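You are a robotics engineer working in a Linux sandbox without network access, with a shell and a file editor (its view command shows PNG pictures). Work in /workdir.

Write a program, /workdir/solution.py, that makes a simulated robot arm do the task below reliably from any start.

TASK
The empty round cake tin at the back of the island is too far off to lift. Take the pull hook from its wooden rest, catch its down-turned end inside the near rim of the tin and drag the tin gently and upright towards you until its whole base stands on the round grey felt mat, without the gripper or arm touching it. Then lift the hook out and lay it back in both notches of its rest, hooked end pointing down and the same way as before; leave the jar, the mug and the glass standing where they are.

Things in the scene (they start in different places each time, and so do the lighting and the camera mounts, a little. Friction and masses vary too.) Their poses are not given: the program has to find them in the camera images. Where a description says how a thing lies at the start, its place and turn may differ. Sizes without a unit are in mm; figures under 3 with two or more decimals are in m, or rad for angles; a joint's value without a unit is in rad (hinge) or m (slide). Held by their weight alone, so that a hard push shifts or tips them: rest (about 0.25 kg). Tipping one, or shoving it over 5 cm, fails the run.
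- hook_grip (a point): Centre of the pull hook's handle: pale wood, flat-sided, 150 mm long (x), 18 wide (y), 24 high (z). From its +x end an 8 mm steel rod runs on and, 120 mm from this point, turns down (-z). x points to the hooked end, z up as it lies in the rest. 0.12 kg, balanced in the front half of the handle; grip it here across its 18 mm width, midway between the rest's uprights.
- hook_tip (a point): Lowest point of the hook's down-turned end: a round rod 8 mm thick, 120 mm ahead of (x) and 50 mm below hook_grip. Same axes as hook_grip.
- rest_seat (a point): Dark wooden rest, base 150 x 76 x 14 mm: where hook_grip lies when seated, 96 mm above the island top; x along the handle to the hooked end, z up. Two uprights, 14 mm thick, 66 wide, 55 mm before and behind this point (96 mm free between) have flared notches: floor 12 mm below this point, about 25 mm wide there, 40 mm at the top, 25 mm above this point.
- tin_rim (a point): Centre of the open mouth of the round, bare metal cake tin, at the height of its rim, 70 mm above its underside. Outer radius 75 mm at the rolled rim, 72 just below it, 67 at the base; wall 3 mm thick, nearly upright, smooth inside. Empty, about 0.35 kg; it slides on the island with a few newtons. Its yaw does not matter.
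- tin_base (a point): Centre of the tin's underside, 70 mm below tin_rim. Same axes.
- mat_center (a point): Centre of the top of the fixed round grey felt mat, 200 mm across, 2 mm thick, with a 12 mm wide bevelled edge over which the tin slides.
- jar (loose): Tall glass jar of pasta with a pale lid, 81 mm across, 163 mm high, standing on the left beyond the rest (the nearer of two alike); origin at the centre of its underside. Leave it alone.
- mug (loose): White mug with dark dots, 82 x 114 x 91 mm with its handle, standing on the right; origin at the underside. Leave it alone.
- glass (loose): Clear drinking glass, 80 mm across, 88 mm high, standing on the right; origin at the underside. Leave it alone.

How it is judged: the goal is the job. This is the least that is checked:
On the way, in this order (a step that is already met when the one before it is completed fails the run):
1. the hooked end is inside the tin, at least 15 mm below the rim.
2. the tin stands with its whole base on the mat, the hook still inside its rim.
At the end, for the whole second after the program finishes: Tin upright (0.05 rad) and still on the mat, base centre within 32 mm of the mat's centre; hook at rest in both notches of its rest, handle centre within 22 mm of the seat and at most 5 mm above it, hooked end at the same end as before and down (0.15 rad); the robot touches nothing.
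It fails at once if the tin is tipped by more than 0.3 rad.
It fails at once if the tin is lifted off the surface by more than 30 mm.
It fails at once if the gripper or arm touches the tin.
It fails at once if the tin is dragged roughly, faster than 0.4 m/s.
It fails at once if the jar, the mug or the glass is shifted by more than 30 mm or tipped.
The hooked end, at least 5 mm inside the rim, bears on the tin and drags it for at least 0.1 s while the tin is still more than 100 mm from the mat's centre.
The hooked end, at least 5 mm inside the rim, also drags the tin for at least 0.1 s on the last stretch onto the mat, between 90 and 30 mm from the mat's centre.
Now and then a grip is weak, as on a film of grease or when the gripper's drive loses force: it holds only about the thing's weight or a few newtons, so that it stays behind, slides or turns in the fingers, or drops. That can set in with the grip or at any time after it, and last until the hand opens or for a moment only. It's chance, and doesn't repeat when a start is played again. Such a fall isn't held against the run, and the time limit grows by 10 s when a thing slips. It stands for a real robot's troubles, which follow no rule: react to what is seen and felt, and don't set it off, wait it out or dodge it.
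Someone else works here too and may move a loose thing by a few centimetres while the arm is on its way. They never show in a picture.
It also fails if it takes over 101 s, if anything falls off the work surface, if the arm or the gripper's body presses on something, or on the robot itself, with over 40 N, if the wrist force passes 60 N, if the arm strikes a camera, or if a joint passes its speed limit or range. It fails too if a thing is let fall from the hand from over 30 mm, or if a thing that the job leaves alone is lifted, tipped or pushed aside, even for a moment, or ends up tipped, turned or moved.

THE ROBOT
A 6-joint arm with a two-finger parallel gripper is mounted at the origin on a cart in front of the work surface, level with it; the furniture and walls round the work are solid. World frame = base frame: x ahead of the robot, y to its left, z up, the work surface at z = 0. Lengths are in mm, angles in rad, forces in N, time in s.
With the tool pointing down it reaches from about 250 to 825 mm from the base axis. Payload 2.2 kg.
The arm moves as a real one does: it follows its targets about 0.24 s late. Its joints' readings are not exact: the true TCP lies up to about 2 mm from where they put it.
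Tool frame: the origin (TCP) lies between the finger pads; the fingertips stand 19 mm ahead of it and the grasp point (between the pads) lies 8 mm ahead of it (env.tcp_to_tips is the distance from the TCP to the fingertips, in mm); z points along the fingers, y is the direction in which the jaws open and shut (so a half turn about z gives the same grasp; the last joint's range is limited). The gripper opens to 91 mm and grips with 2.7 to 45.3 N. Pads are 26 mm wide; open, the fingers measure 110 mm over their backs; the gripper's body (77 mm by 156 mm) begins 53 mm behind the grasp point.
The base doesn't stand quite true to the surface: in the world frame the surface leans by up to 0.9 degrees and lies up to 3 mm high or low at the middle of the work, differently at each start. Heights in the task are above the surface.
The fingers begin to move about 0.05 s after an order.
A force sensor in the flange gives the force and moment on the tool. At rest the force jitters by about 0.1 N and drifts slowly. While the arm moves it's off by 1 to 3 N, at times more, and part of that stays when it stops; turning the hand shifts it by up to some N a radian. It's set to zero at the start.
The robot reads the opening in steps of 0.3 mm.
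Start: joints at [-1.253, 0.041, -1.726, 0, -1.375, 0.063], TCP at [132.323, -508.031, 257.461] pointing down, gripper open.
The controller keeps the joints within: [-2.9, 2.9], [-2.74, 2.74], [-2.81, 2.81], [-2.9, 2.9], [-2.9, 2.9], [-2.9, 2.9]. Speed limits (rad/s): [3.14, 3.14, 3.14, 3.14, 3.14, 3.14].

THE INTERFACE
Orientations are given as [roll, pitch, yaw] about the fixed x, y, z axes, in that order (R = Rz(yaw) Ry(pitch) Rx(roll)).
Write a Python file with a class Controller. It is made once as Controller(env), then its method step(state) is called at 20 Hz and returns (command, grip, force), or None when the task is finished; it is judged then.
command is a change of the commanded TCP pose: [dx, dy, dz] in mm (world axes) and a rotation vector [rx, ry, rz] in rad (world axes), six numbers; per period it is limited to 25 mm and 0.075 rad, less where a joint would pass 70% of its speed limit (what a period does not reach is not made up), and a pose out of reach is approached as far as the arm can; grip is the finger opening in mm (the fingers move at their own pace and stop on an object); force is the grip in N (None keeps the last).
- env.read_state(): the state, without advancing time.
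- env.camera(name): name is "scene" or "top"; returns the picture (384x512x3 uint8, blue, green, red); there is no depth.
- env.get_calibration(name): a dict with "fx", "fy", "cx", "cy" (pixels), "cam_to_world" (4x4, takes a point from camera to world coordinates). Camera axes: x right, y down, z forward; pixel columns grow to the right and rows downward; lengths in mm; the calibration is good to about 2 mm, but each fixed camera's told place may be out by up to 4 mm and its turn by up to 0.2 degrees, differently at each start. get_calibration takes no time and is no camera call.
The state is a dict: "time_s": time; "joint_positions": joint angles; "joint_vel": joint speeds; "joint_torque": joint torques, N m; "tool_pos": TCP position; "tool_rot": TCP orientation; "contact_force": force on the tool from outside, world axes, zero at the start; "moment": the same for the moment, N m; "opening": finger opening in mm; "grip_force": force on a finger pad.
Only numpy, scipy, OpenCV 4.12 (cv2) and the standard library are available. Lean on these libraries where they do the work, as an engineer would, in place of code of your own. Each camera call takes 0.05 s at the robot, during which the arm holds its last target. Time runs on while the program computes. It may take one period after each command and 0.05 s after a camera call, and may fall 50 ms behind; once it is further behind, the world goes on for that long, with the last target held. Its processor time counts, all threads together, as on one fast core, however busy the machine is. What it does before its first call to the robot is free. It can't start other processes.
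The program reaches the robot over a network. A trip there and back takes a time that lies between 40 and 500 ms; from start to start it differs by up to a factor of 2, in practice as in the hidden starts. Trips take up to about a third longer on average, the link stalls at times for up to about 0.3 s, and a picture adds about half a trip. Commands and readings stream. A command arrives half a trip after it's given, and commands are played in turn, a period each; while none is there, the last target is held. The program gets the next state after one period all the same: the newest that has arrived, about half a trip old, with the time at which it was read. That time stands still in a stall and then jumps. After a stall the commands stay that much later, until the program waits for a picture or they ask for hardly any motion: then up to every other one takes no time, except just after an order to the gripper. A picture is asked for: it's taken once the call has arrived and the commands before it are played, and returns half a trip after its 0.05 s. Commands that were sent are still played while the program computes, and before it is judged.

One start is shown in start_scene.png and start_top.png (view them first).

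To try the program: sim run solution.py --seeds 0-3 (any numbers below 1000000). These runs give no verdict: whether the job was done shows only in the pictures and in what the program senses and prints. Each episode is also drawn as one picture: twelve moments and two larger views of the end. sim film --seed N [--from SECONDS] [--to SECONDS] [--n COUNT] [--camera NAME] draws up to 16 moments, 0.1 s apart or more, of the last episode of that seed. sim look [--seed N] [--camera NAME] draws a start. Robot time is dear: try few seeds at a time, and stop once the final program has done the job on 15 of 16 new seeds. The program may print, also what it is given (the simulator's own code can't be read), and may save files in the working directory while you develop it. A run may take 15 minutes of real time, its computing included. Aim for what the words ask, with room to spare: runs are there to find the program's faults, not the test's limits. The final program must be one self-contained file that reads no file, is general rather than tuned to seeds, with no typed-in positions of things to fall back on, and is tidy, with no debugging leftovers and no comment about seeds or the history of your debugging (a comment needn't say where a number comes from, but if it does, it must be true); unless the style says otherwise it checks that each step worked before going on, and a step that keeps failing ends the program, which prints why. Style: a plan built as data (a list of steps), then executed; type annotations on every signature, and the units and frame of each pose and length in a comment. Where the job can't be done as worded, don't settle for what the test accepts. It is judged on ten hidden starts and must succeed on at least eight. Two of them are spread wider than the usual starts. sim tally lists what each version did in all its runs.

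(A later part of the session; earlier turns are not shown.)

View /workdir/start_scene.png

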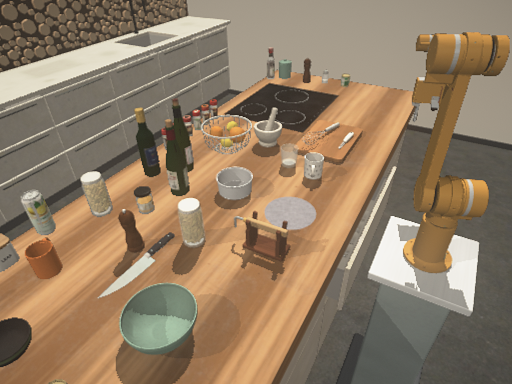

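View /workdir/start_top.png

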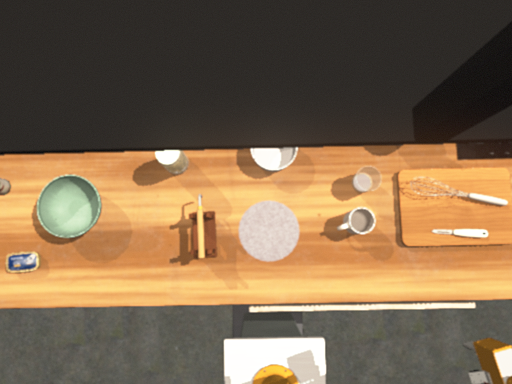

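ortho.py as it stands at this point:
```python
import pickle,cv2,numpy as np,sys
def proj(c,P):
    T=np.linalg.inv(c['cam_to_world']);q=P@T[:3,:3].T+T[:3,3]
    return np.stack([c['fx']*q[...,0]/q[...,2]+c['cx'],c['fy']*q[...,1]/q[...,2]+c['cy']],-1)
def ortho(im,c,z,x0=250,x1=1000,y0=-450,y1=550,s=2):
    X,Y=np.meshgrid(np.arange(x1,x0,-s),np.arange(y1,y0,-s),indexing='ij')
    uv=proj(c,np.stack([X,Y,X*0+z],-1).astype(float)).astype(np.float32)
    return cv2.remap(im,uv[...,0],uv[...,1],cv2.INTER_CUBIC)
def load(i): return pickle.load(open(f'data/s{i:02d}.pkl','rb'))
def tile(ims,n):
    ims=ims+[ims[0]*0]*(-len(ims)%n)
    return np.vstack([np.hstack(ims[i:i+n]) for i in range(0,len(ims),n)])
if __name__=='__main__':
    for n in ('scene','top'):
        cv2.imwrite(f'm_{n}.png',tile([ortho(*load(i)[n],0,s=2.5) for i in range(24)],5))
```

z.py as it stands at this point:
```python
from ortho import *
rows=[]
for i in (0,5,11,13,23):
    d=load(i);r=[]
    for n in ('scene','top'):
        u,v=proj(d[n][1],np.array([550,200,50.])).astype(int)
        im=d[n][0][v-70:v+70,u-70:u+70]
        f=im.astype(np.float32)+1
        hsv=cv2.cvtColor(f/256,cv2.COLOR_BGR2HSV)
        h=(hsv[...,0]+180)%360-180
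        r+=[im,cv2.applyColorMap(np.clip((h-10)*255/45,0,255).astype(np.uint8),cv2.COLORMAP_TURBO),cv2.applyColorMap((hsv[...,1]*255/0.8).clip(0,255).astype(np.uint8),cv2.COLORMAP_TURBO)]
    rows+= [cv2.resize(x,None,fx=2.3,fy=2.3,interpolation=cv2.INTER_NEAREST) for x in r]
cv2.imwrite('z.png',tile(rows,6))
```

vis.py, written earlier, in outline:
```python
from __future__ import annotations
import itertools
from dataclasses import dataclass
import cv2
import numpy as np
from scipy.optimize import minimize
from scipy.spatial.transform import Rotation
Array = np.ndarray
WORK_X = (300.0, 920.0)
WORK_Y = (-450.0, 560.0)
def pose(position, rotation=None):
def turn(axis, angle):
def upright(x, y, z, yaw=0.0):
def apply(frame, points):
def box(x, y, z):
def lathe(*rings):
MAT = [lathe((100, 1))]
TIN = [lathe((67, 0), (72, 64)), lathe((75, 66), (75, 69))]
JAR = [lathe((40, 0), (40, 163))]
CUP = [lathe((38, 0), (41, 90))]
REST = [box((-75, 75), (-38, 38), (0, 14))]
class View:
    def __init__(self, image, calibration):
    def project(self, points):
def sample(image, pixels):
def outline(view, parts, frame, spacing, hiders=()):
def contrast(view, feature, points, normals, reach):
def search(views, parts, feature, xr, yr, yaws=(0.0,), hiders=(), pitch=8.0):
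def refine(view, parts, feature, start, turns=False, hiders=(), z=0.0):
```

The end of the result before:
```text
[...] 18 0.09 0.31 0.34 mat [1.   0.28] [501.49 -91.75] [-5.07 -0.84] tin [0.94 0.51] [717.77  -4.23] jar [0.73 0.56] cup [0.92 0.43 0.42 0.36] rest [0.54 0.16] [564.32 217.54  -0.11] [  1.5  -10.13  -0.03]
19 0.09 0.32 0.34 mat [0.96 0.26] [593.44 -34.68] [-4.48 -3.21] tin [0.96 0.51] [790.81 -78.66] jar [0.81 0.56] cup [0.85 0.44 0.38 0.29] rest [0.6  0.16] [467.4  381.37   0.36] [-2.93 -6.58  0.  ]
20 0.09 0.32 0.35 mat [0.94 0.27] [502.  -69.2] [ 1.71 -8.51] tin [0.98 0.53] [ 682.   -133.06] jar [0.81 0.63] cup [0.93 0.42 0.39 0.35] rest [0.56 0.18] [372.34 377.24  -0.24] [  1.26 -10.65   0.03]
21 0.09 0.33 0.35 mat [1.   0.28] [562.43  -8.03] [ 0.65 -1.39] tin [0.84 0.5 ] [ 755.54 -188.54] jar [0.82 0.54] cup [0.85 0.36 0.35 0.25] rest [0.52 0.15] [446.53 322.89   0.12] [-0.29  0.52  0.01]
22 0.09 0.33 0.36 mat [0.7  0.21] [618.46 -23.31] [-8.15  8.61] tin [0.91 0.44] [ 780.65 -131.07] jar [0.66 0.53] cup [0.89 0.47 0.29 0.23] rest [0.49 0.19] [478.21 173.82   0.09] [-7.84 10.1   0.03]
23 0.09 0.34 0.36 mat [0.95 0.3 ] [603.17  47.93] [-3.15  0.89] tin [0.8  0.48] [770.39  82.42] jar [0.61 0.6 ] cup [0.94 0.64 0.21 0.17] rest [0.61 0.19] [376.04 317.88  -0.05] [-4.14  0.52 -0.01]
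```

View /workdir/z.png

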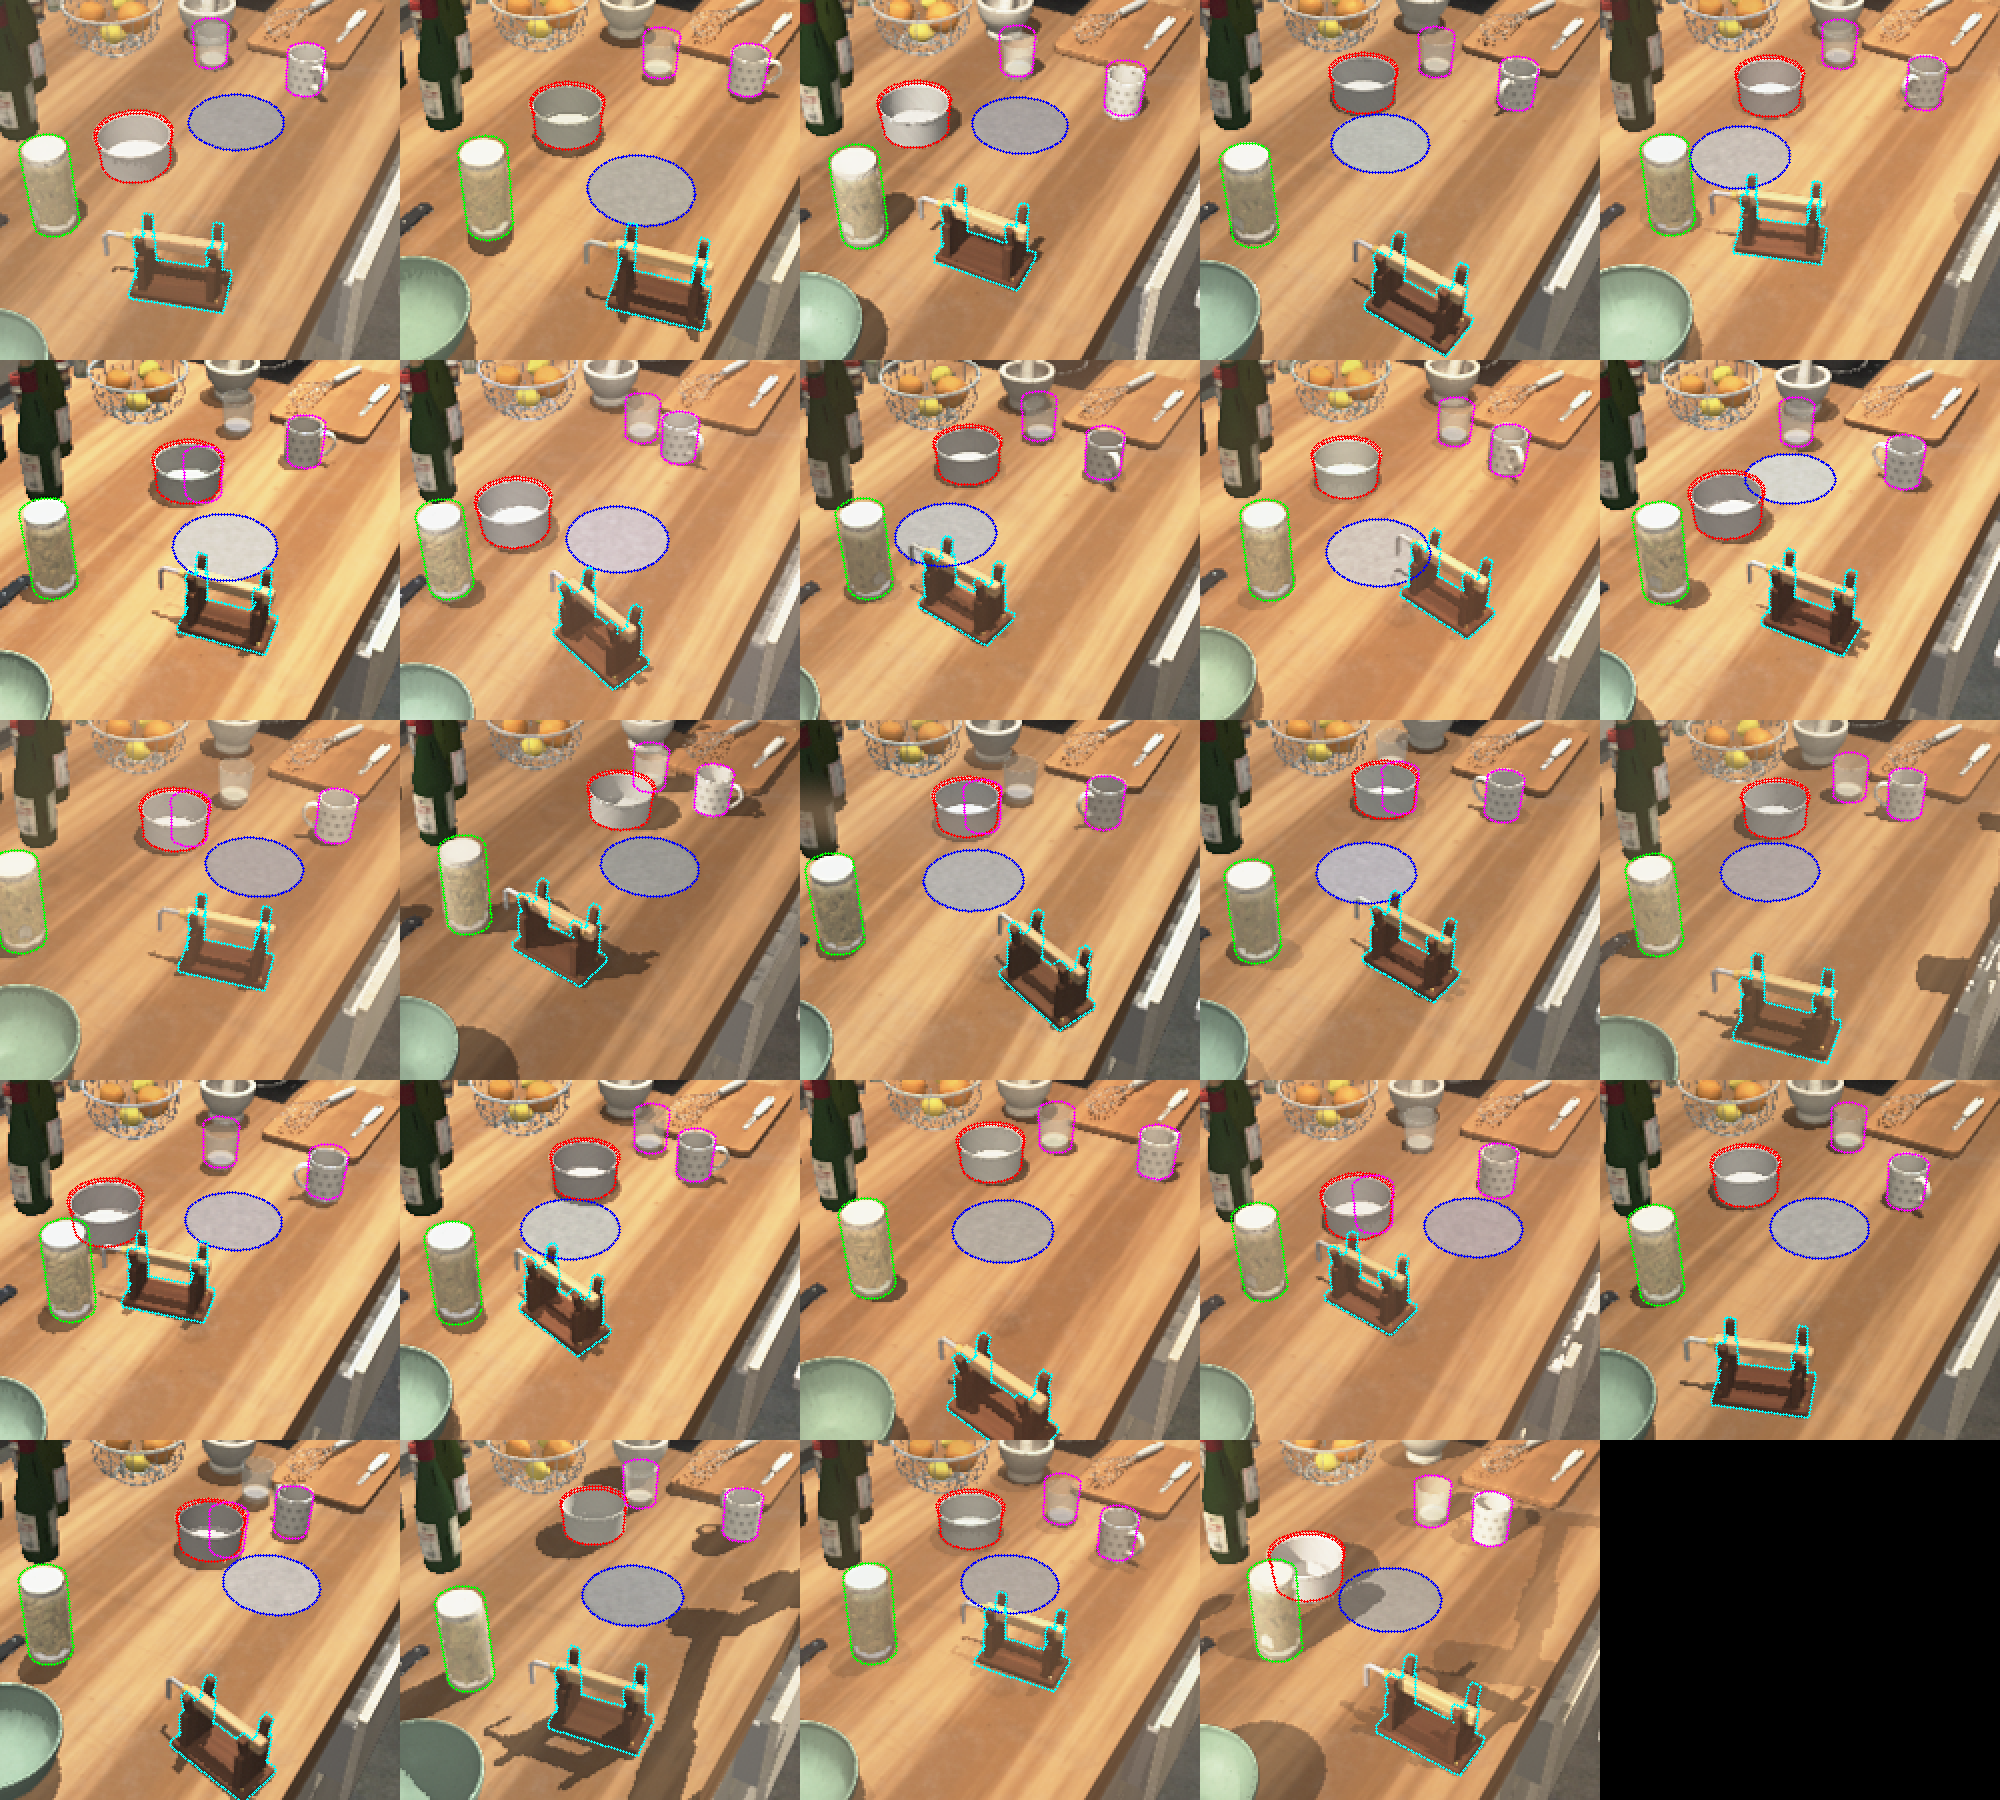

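```bash
cd /workdir; mkdir -p log; cat vis.py > ex1.py; cat >> ex1.py <<'E'
import pickle
TOP=[box((-75,75),(-9,9),(108,))]
DOWN=turn('x',np.pi)
class Controller:
    def __init__(s,env):
        s.env=env; s.g=s.run(); s.grip=60; s.force=45; s.log=[]; s.pics=[]; s.cmd=None
    def step(s,st):
        s.st=st
        s.T=pose(st['tool_pos'],Rotation.from_euler('xyz',st['tool_rot']).as_matrix())
        if s.cmd is None: s.cmd=s.T.copy()
        s.log.append((st,s.cmd.copy()))
        t=next(s.g,None)
        if t is None:
            pickle.dump((s.log,s.pics),open('/workdir/log/ex1.pkl','wb')); return None
        d=np.r_[t[:3,3]-s.cmd[:3,3],Rotation.from_matrix(t[:3,:3]@s.cmd[:3,:3].T).as_rotvec()]
        s.cmd=t
        return d,s.grip,s.force
    def wait(s,t):
        for _ in range(int(t*20)): yield s.cmd
    def move(s,goal,v=300,w=0.9,arc=False):
        a=s.cmd; rv=Rotation.from_matrix(goal[:3,:3]@a[:3,:3].T).as_rotvec()
        T=max(1.6*np.linalg.norm(goal[:3,3]-a[:3,3])/v,1.6*np.linalg.norm(rv)/w,0.4); n=int(T*20)
        for k in range(1,n+1):
            u=(1-np.cos(np.pi*k/n))/2
            p=a[:3,3]*(1-u)+goal[:3,3]*u
            if arc:
                r=np.hypot(*a[:2,3])*(1-u)+np.hypot(*goal[:2,3])*u; th=np.arctan2(a[1,3],a[0,3])*(1-u)+np.arctan2(goal[1,3],goal[0,3])*u
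                p[:2]=r*np.cos(th),r*np.sin(th)
            yield pose(p,Rotation.from_rotvec(rv*u).as_matrix()@a[:3,:3])
        yield from s.wait(0.8)
    def pic(s,tag):
        d={n:(s.env.camera(n),s.env.get_calibration(n)) for n in ('scene','top')}
        d['st']=s.env.read_state(); d['tag']=tag; s.pics.append(d)
        print(tag,round(d['st']['time_s'],2),(s.T[:3,3]-s.cmd[:3,3]).round(1),d['st']['contact_force'].round(2),d['st']['moment'].round(3),d['st']['opening'],round(d['st']['grip_force'],1))
        return View(*d['scene']),View(*d['top'])
    def run(s):
        S,T=s.pic('start')
        r=search([S,T],REST,'red',(300,700),(50,560),np.arange(-.75,.76,.15))[0]
        h,q=refine(T,TOP,'pale',r,True); print(r,h,q)
        tin=refine(S,TIN,'grey',search([S],TIN,'grey',WORK_X,WORK_Y)[0])[0]
        mat=refine(S,MAT,'grey',search([S,T],MAT,'grey',WORK_X,WORK_Y)[0])[0]
        G=lambda x,y,z,yaw: upright(x,y,z+8,yaw)@DOWN
        yield from s.move(G(h[0],h[1],170,h[2]),arc=True); s.pic('hover')
        yield from s.move(G(h[0],h[1],96,h[2]),v=120); s.pic('down')
        s.grip=0; yield from s.wait(1.2); s.pic('closed')
        yield from s.move(G(h[0],h[1],190,h[2]),v=120); s.pic('lifted')
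        d=(mat-tin)[:2]; d/=np.linalg.norm(d); yaw=np.arctan2(-d[1],-d[0]); e=np.array([np.cos(yaw),np.sin(yaw)])
        p=tin[:2]+30*d-120*e
        yield from s.move(G(*p,190,yaw)); s.pic('over')
        yield from s.move(G(*p,92,yaw),v=120); s.pic('in')
        p2=mat[:2]+63*d-120*e
        yield from s.move(G(*(p+p2)/2,92,yaw),v=80); s.pic('half')
        yield from s.move(G(*p2,92,yaw),v=80); s.pic('on')
        yield from s.move(G(*(p2-20*d),92,yaw),v=80)
        yield from s.move(G(*(p2-20*d),190,yaw),v=120); s.pic('out')
        yield from s.move(G(h[0],h[1],190,h[2])); s.pic('back')
        yield from s.move(G(h[0],h[1],97,h[2]),v=80); s.pic('seated')
        s.grip=60; yield from s.wait(1.0)
        yield from s.move(G(h[0],h[1],230,h[2])); s.pic('end')
        yield from s.move(upright(420,100,250,0)@turn('x',np.pi-1.2)); s.pic('roll')
        yield from s.move(upright(450,100,250,0.5)@turn('x',np.pi+0.6)); s.pic('roll2')
E
sim run ex1.py --seeds 1
```

```text
seed 1: ran (58.9 s, 0.48 s of it while the program computed)
  peaks (forces smoothed over 0.04 s; joint_speed as a share of its limit): {'wrist_N': 1.76, 'joint_speed': 0.26}
  printed:
    start 1.05 [0. 0. 0.] [ 0.06 -0.09 -0.06] [ 0.008 -0.008  0.007] 91.34400000000001 0.0
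    [3.56000000e+02 3.22000000e+02 1.50000000e-01 5.85499763e-01] [3.57255543e+02 3.19856416e+02 1.94967728e-01] 0.646565854549408
    hover 7.92 [ 0.6 -0.8  0.9] [1.92 9.91 0.08] [ 0.062 -0.023  0.171] 59.928000000000004 0.0
    down 10.89 [ 0.2 -0.3  1.5] [ 1.64 10.14  0.32] [ 0.069 -0.036  0.167] 59.928000000000004 0.0
    closed 13.38 [ 0.2 -0.4  0.8] [ 1.56 10.05  0.59] [0.049 0.012 0.18 ] 17.952 44.9
    lifted 16.59 [ 0.1 -0.5  0.3] [ 1.62  9.92 -1.61] [0.064 0.027 0.156] 17.952 44.9
    over 20.42 [-0.5  0.7  1. ] [ 3.04  6.   -1.25] [ 0.062 -0.012  0.106] 17.952 44.9
    in 23.73 [ 0.2 -0.2  1.5] [ 2.9   6.25 -0.83] [ 0.05  -0.014  0.11 ] 17.952 44.9
    half 28.35 [ 0.3 -0.5  0.8] [ 4.23  5.32 -1.07] [-0.073 -0.202  0.112] 17.952 44.9
    on 33.0 [ 0.3 -0.4  0.8] [ 3.64  5.53 -0.81] [-0.037 -0.208  0.092] 17.952 44.9
    out 37.49 [ 0.  -0.4  0.2] [ 2.96  5.83 -1.34] [ 0.036 -0.006  0.092] 17.952 44.9
    back 40.48 [ 0.1 -1.7  1. ] [ 1.61  9.89 -0.97] [0.073 0.002 0.16 ] 17.952 44.9
    seated 44.3 [ 0.  -0.2  1.1] [ 1.55  9.98 -0.91] [ 0.065 -0.006  0.174] 17.952 44.9
    end 48.02 [-0.2 -0.9 -2.7] [ 1.75  9.93 -0.22] [ 0.075 -0.006  0.164] 59.928000000000004 0.0
    roll 52.13 [0.2 0.3 1.1] [ 2.48 12.36 -5.88] [0.628 0.091 0.206] 59.928000000000004 0.0
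    roll2 57.35 [-0.  -0.2  0.7] [1.68 8.59 0.57] [-0.23  -0.198  0.123] 59.928000000000004 0.0
seed 1 drawn, picture: /workdir/pics/film_25_1.png
1 run
```

View /workdir/pics/film_25_1.png

```bash
cd /workdir; cat > z.py <<'E'
from ortho import *
log,pics=pickle.load(open('log/ex1.pkl','rb'))
ims=[]
for d in pics:
    if d['tag'] not in ('start','hover','closed','lifted','over','in','on','roll'): continue
    for n in ('scene','top'):
        u,v=proj(d[n][1],d['st']['tool_pos']+[30,0,20]).astype(int)
        im=cv2.copyMakeBorder(d[n][0],80,80,80,80,0)
        im=cv2.resize(im[v+20:v+140,u+20:u+140],None,fx=4,fy=4,interpolation=cv2.INTER_NEAREST)
        cv2.putText(im,d['tag'],(5,20),0,.7,(0,255,0),2); ims.append(im)
cv2.imwrite('z.png',tile(ims,4))
E
python3 z.py; python3 -c "import matplotlib; print(matplotlib.__version__)"
```

View /workdir/z.png

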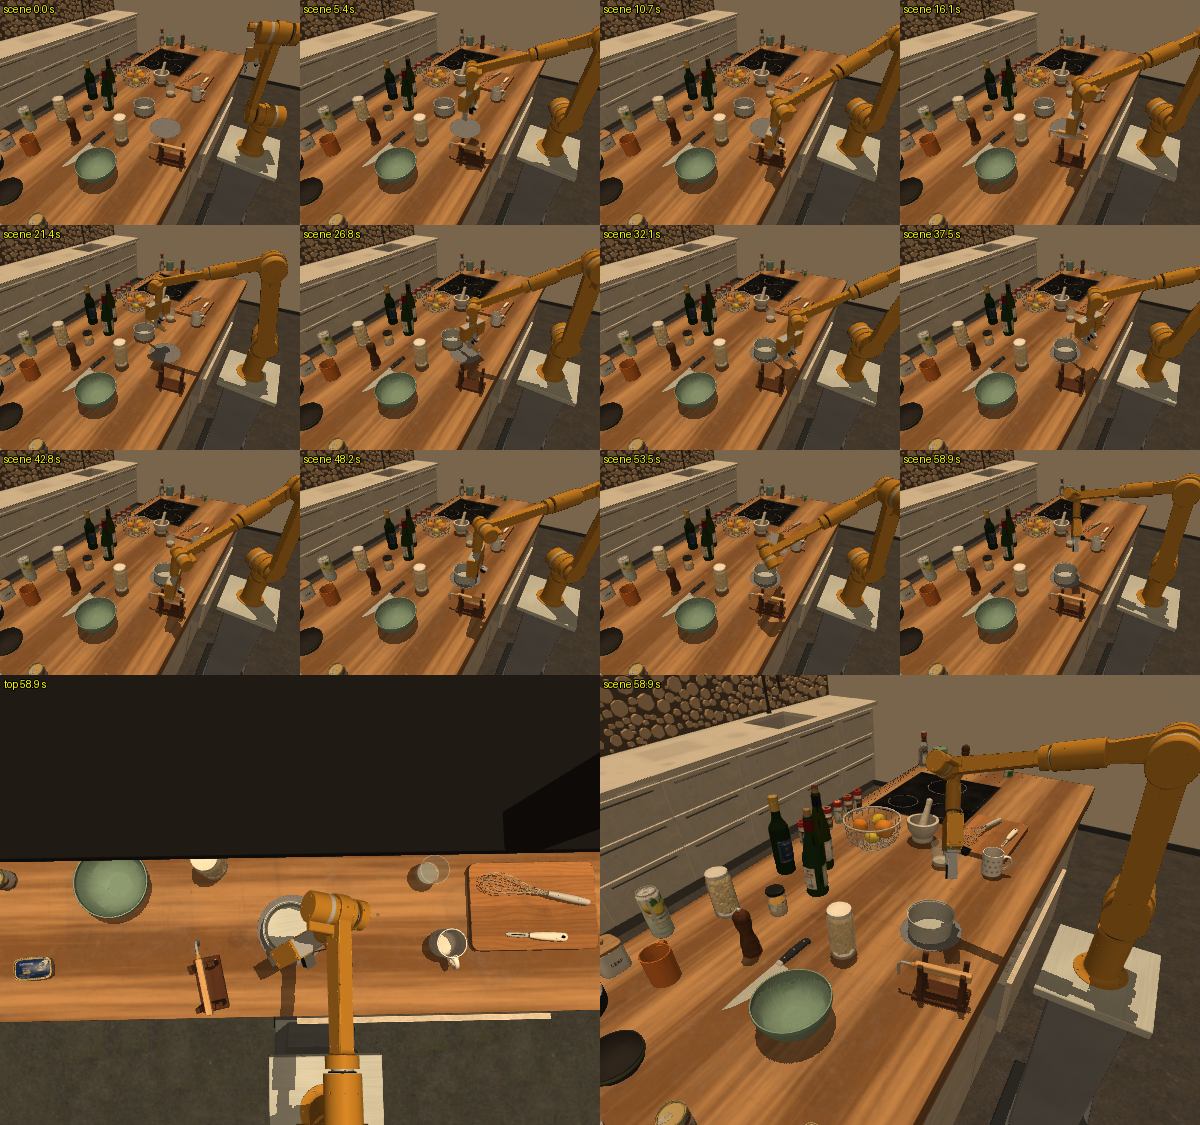

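```text
Traceback (most recent call last):
  File "<string>", line 1, in <module>
    import matplotlib; print(matplotlib.__version__)
    ^^^^^^^^^^^^^^^^^
ModuleNotFoundError: No module named 'matplotlib'
```

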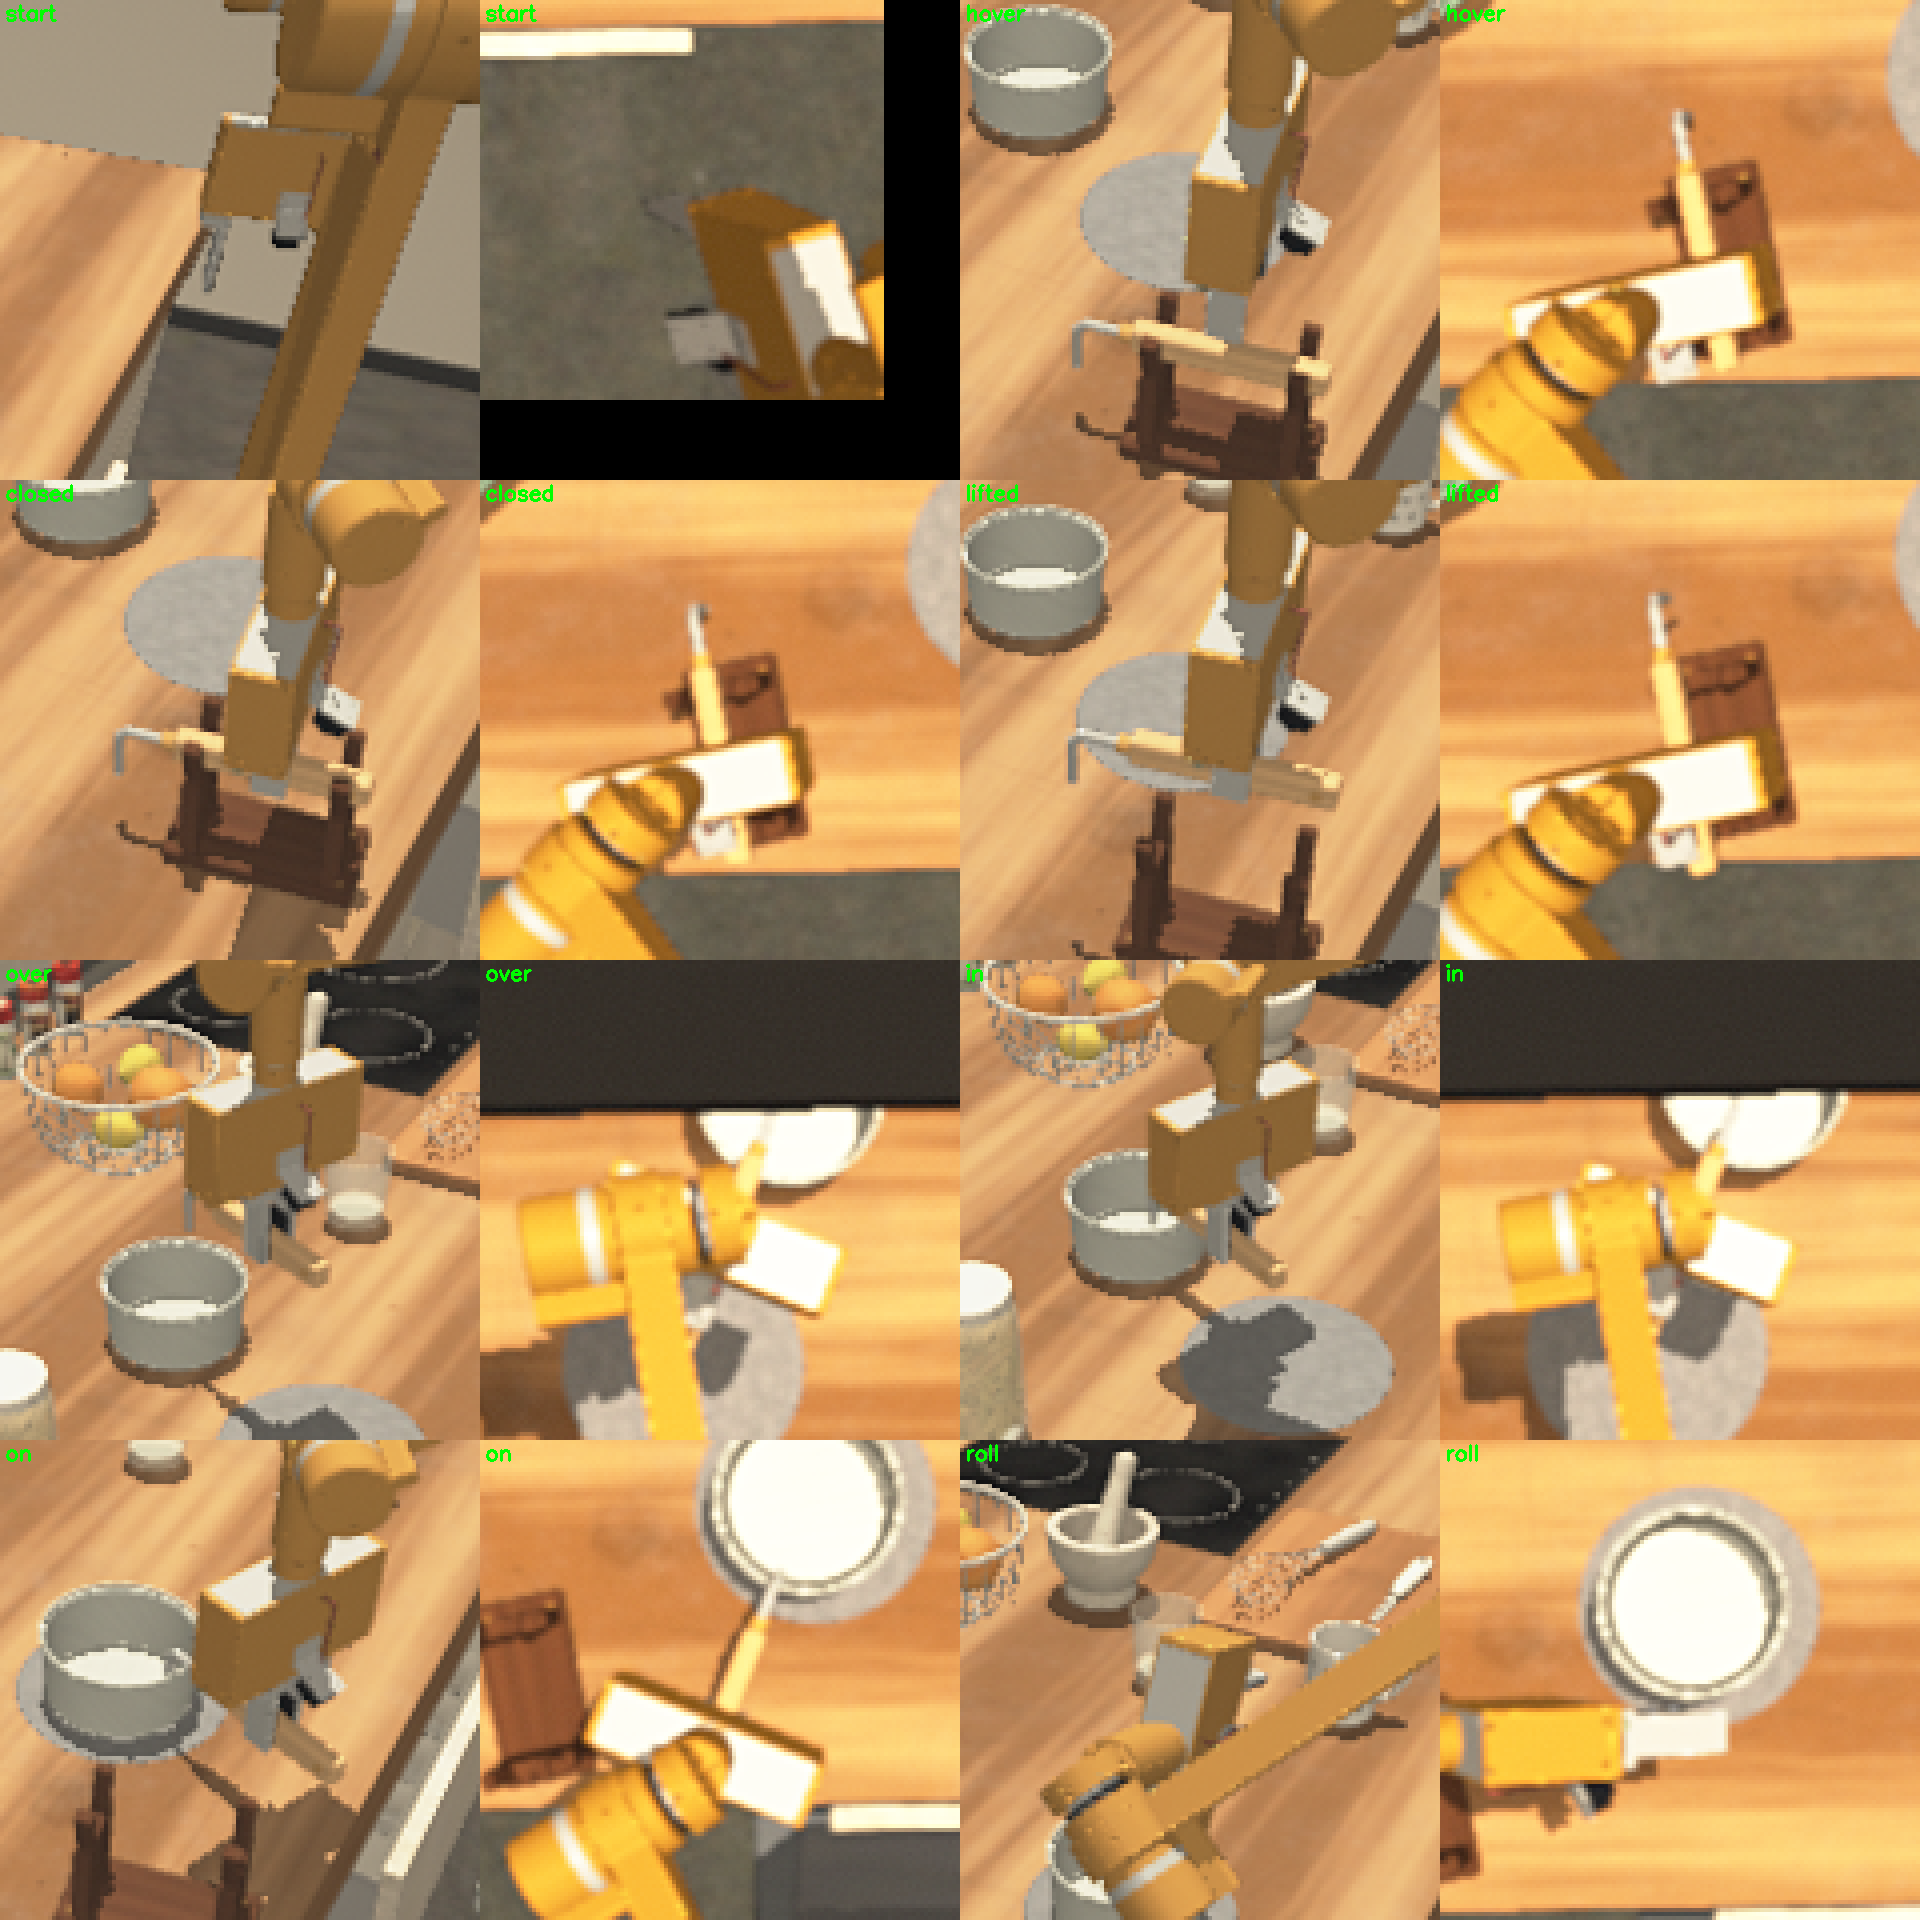

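```bash
cd /workdir; cat > kin.py <<'E'
import pickle,numpy as np
from vis import *
from scipy.optimize import least_squares
np.set_printoptions(precision=2,suppress=True,linewidth=200)
def tp(st): return pose(st['tool_pos'],Rotation.from_euler('xyz',st['tool_rot']).as_matrix())
def fk(p,q):
    T=np.eye(4)
    for i in range(6):
        w=p[6*i:6*i+3];w=w/np.linalg.norm(w);c=p[6*i+3:6*i+6]
        R=Rotation.from_rotvec(w*q[i]).as_matrix();T=T@pose(c-R@c,R)
    return T@pose(p[36:39],Rotation.from_rotvec(p[39:42]).as_matrix())
if __name__=='__main__':
    log,pics=pickle.load(open('log/ex1.pkl','rb'))
    S=[l[0] for l in log[::12]]
    for d in pics: print(d['tag'],d['st']['joint_positions'],d['st']['tool_pos'])
    best=None
    for s4,s6,s2 in itertools.product((1,-1),(1,-1),(1,-1)):
        p0=np.r_[0,0,1,0,0,0, 0,1,0,0,0,250, 0,-1,0,0,0,700, 0,0,s4,0,0,900, 0,s2,0,0,0,1200, 0,0,s6,0,0,1300, 0,0,1450,0,0,0.].astype(float)
        def res(p):
            o=[]
            for s in S:
                A=fk(p,s['joint_positions']);B=tp(s)
                o+=[A[:3,3]-B[:3,3],200*(A[:3,:3]-B[:3,:3]).ravel()]
            return np.r_[np.concatenate(o),1e-3*(p-p0)]
        r=least_squares(res,p0,max_nfev=25,x_scale='jac')
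        print(s4,s6,s2,r.cost)
        if best is None or r.cost<best.cost: best=r
        if r.cost<5:break
    print(best.x.reshape(-1,6)); np.save('kin.npy',best.x)
    for st,c in log[330:520:3]: print(round(st['time_s'],2),st['tool_pos'],st['contact_force'],st['moment'])
E
python3 kin.py
```

```bash
cd /workdir; cat > z.py <<'E'
from ortho import *
from kin import *
log,pics=pickle.load(open('log/ex1.pkl','rb'))
ims=[]
B=[box((-23,23),(-78,78),(-45,-135)),box((-13,13),(-19,19),(19,-45)),box((-70,-28),(-20,20),(-35,-75))]
for d in pics:
    if d['tag'] not in ('hover','lifted','over','on','roll','roll2'): continue
    for n in ('scene','top'):
        u,v=proj(d[n][1],apply(tp(d['st']),np.array([0,0,-60.]))).astype(int)
        k=6;r=42
        im=cv2.resize(d[n][0][v-r:v+r,u-r:u+r],None,fx=k,fy=k,interpolation=cv2.INTER_CUBIC)
        for b,c in zip(B,((255,0,0),(0,255,0),(0,0,255))):
            q=((proj(d[n][1],apply(tp(d['st']),b))-[u-r,v-r]+.5)*k).astype(int)
            for i in range(8):
                for j in (1,2,4):
                    if not i&j: cv2.line(im,tuple(q[i].tolist()),tuple(q[i|j].tolist()),c,1)
        ims.append(im)
cv2.imwrite('z.png',tile(ims,4))
E
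python3 z.py
```

View /workdir/z.png

```text
start [-1.25  0.04 -1.73  0.   -1.37  0.06] [ 132.24 -507.68  256.64]
hover [ 0.8  -0.02 -1.95 -0.   -1.21  0.6 ] [357.35 319.5  178.83]
down [ 0.8   0.07 -2.02 -0.   -1.06  0.6 ] [357.34 319.51 104.82]
closed [ 0.8   0.07 -2.02 -0.   -1.06  0.6 ] [357.4  319.46 104.84]
lifted [ 0.8  -0.04 -1.92 -0.   -1.26  0.6 ] [357.42 319.44 198.84]
over [ 0.16  0.23 -1.64 -0.   -1.28  0.55] [582.43  59.51 198.8 ]
in [ 0.16  0.32 -1.73 -0.   -1.09  0.55] [582.48  59.28 100.84]
half [ 0.31  0.06 -2.04 -0.   -1.05  0.7 ] [459.67 110.48 100.82]
on [ 0.54 -0.21 -2.28 -0.   -1.07  0.93] [336.88 161.54 100.81]
out [ 0.49 -0.29 -2.14 -0.   -1.29  0.89] [355.37 153.83 198.82]
back [ 0.8  -0.04 -1.92 -0.   -1.26  0.6 ] [357.43 319.42 198.84]
seated [ 0.8   0.07 -2.01 -0.   -1.06  0.6 ] [357.23 319.59 105.8 ]
end [ 0.8  -0.07 -1.87 -0.   -1.34  0.6 ] [357.45 319.4  238.84]
roll [ 0.75  0.29 -1.89 -0.8  -1.89  0.89] [420.08  99.64 250.82]
roll2 [-0.02  0.08 -1.75  0.51 -1.63 -0.58] [450.09  99.65 250.82]
1 1 1 127.73053660615513
1 1 -1 10560000.003845032
1 -1 1 0.1269547282781753
[[  -0.      0.      0.12    0.      0.      0.  ]
 [   0.      0.82   -0.      0.      0.    248.83]
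 [  -0.     -1.28    0.      0.      0.    640.37]
 [   0.      0.      1.03    0.     10.86  900.  ]
 [  -0.     -0.57   -0.      0.     -0.01 1158.25]
 [  -0.     -0.      0.22    0.    -32.84 1300.  ]
 [   0.    -32.84 1439.82   -0.     -0.     -3.14]]
25.18 [555.44  70.57 100.82] [ 3.81  6.03 -0.73] [ 0.05 -0.01  0.1 ]
25.33 [545.88  74.7  101.07] [ 3.82  5.62 -1.11] [-0.03 -0.15  0.1 ]
25.43 [539.72  77.27 101.08] [ 3.38  5.72 -0.51] [-0.02 -0.17  0.11]
25.63 [524.92  83.41 101.02] [ 3.85  5.02 -0.97] [-0.02 -0.17  0.1 ]
25.71 [519.5   85.66 100.99] [ 4.46  5.13 -1.22] [-0.03 -0.16  0.1 ]
25.92 [504.7   91.82 100.97] [ 4.21  5.62 -0.93] [-0.03 -0.16  0.11]
26.07 [494.08  96.22 100.95] [ 4.59  5.48 -0.83] [-0.01 -0.16  0.1 ]
26.23 [485.14 100.04 101.05] [ 4.91  5.44 -0.95] [-0.08 -0.29  0.11]
26.36 [477.71 102.98 100.99] [ 3.88  5.62 -1.32] [-0.04 -0.18  0.1 ]
26.53 [469.82 106.22 100.84] [ 3.47  5.07 -1.29] [-0.03 -0.17  0.13]
26.63 [466.37 107.67 100.87] [ 3.75  5.58 -0.86] [-0.03 -0.19  0.1 ]
26.8 [462.32 109.34 100.86] [ 3.53  5.23 -0.63] [-0.04 -0.18  0.11]
26.98 [460.4  110.13 100.86] [ 3.79  5.62 -1.05] [-0.02 -0.18  0.11]
27.12 [459.96 110.3  100.83] [ 4.07  5.6  -0.92] [-0.03 -0.19  0.12]
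28.49 [459.6  110.64 100.79] [ 3.91  5.14 -1.04] [-0.03 -0.18  0.09]
28.62 [459.59 110.64 100.79] [ 4.03  5.18 -1.26] [-0.05 -0.17  0.1 ]
28.79 [459.59 110.64 100.78] [ 4.01  5.29 -1.06] [-0.04 -0.17  0.08]
28.9 [459.6  110.64 100.79] [ 4.04  5.45 -1.15] [-0.04 -0.18  0.09]
29.1 [458.35 111.11 100.76] [ 4.24  5.63 -1.28] [-0.04 -0.23  0.11]
29.23 [456.03 112.07 100.77] [ 3.91  5.44 -1.21] [-0.04 -0.22  0.11]
29.39 [451.63 113.92 100.79] [ 3.8   5.79 -0.98] [-0.03 -0.15  0.1 ]
29.54 [446.59 116.16 100.83] [ 4.35  5.48 -1.14] [-0.04 -0.22  0.1 ]
29.65 [441.74 118.17 100.85] [ 4.22  5.36 -1.13] [-0.05 -0.22  0.1 ]
29.83 [431.7  122.36 100.86] [ 4.14  5.55 -0.86] [-0.05 -0.24  0.1 ]
29.98 [422.25 126.34 100.81] [ 4.29  5.66 -1.54] [-0.02 -0.15  0.12]
30.1 [414.5  129.71 100.83] [ 3.76  6.01 -1.29] [-0.02 -0.18  0.11]
30.23 [405.93 133.5  100.85] [ 4.13  5.65 -1.26] [-0.01 -0.15  0.12]
30.44 [390.99 140.26 100.88] [ 5.14  5.82 -1.02] [ 0.   -0.19  0.11]
30.57 [381.18 143.96 100.97] [ 4.77  5.28 -1.16] [-0.03 -0.19  0.12]
30.73 [370.9  147.98 100.94] [ 3.71  5.9  -0.95] [-0.02 -0.19  0.1 ]
30.88 [361.13 151.87 100.89] [ 3.67  5.56 -0.58] [-0.05 -0.19  0.12]
31.04 [352.88 155.03 100.89] [ 3.64  5.45 -1.17] [-0.04 -0.18  0.1 ]
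31.16 [347.78 157.13 100.88] [ 3.6   5.52 -1.33] [-0.05 -0.2   0.13]
31.32 [342.4  159.32 100.87] [ 3.76  5.72 -0.87] [-0.02 -0.18  0.1 ]
31.49 [338.75 160.8  100.85] [ 3.62  5.51 -0.97] [-0.04 -0.19  0.11]
31.6 [337.71 161.22 100.84] [ 3.59  5.5  -1.  ] [-0.02 -0.18  0.1 ]
31.76 [337.16 161.45 100.82] [ 3.92  5.8  -0.83] [-0.03 -0.18  0.1 ]
33.12 [336.89 161.54 100.82] [ 3.57  5.69 -0.94] [-0.04 -0.2   0.11]
33.24 [336.88 161.54 100.81] [ 3.52  5.52 -0.9 ] [-0.04 -0.21  0.1 ]
33.42 [336.88 161.54 100.81] [ 3.65  5.57 -0.95] [-0.04 -0.2   0.1 ]
33.53 [336.88 161.54 100.81] [ 3.56  5.69 -1.08] [-0.04 -0.21  0.11]
33.71 [337.21 159.7   99.62] [ 3.19  7.1  -1.03] [0.07 0.01 0.11]
33.86 [343.75 155.87  98.87] [ 3.12  6.36 -1.25] [ 0.05 -0.02  0.11]
34.0 [350.72 154.29  99.97] [ 3.23  5.25 -1.  ] [ 0.05 -0.04  0.1 ]
34.17 [353.8  153.71 100.42] [ 2.93  5.9  -1.35] [ 0.04 -0.    0.13]
34.31 [354.68 153.72 100.64] [ 2.58  5.74 -1.09] [0.04 0.   0.1 ]
34.46 [355.06 153.79 100.76] [ 2.62  5.78 -0.9 ] [ 0.04 -0.01  0.11]
34.59 [355.2  153.84 100.79] [ 2.74  5.81 -0.86] [ 0.05 -0.    0.11]
34.74 [355.28 153.86 100.82] [ 2.62  6.01 -0.98] [ 0.04 -0.01  0.09]
34.9 [355.9  154.17 101.41] [ 2.92  5.52 -1.29] [0.04 0.02 0.11]
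35.04 [355.42 153.9  105.65] [ 3.02  5.62 -2.11] [0.05 0.01 0.11]
35.19 [355.52 153.94 117.05] [ 2.95  5.55 -1.9 ] [0.06 0.   0.11]
35.36 [355.7  154.03 133.92] [ 2.81  6.46 -1.96] [0.05 0.   0.11]
35.48 [355.75 154.05 147.01] [ 3.44  6.18 -0.41] [0.05 0.01 0.12]
35.67 [355.78 154.06 168.26] [ 3.6   6.17 -0.85] [0.06 0.   0.11]
35.79 [355.74 154.03 180.2 ] [ 3.03  5.73 -0.8 ] [ 0.05 -0.02  0.1 ]
35.97 [355.65 153.98 192.1 ] [ 2.64  6.07 -0.55] [0.05 0.   0.11]
36.12 [355.5  153.9  196.69] [ 2.45  5.82 -1.32] [ 0.06 -0.    0.11]
36.26 [355.32 153.81 198.01] [ 2.84  6.2  -1.12] [ 0.03 -0.    0.09]
37.58 [355.37 153.83 198.82] [ 2.93  5.69 -1.46] [ 0.05 -0.01  0.11]
37.74 [355.37 153.83 198.82] [ 2.93  5.69 -1.26] [ 0.04 -0.    0.12]
37.87 [355.37 153.83 198.83] [ 2.74  5.76 -1.5 ] [ 0.04 -0.    0.11]
38.01 [355.37 153.83 198.83] [ 3.12  5.77 -1.37] [0.05 0.   0.12]
38.2 [355.89 162.15 201.07] [ 3.89  5.78 -1.71] [-0.03 -0.    0.11]
```

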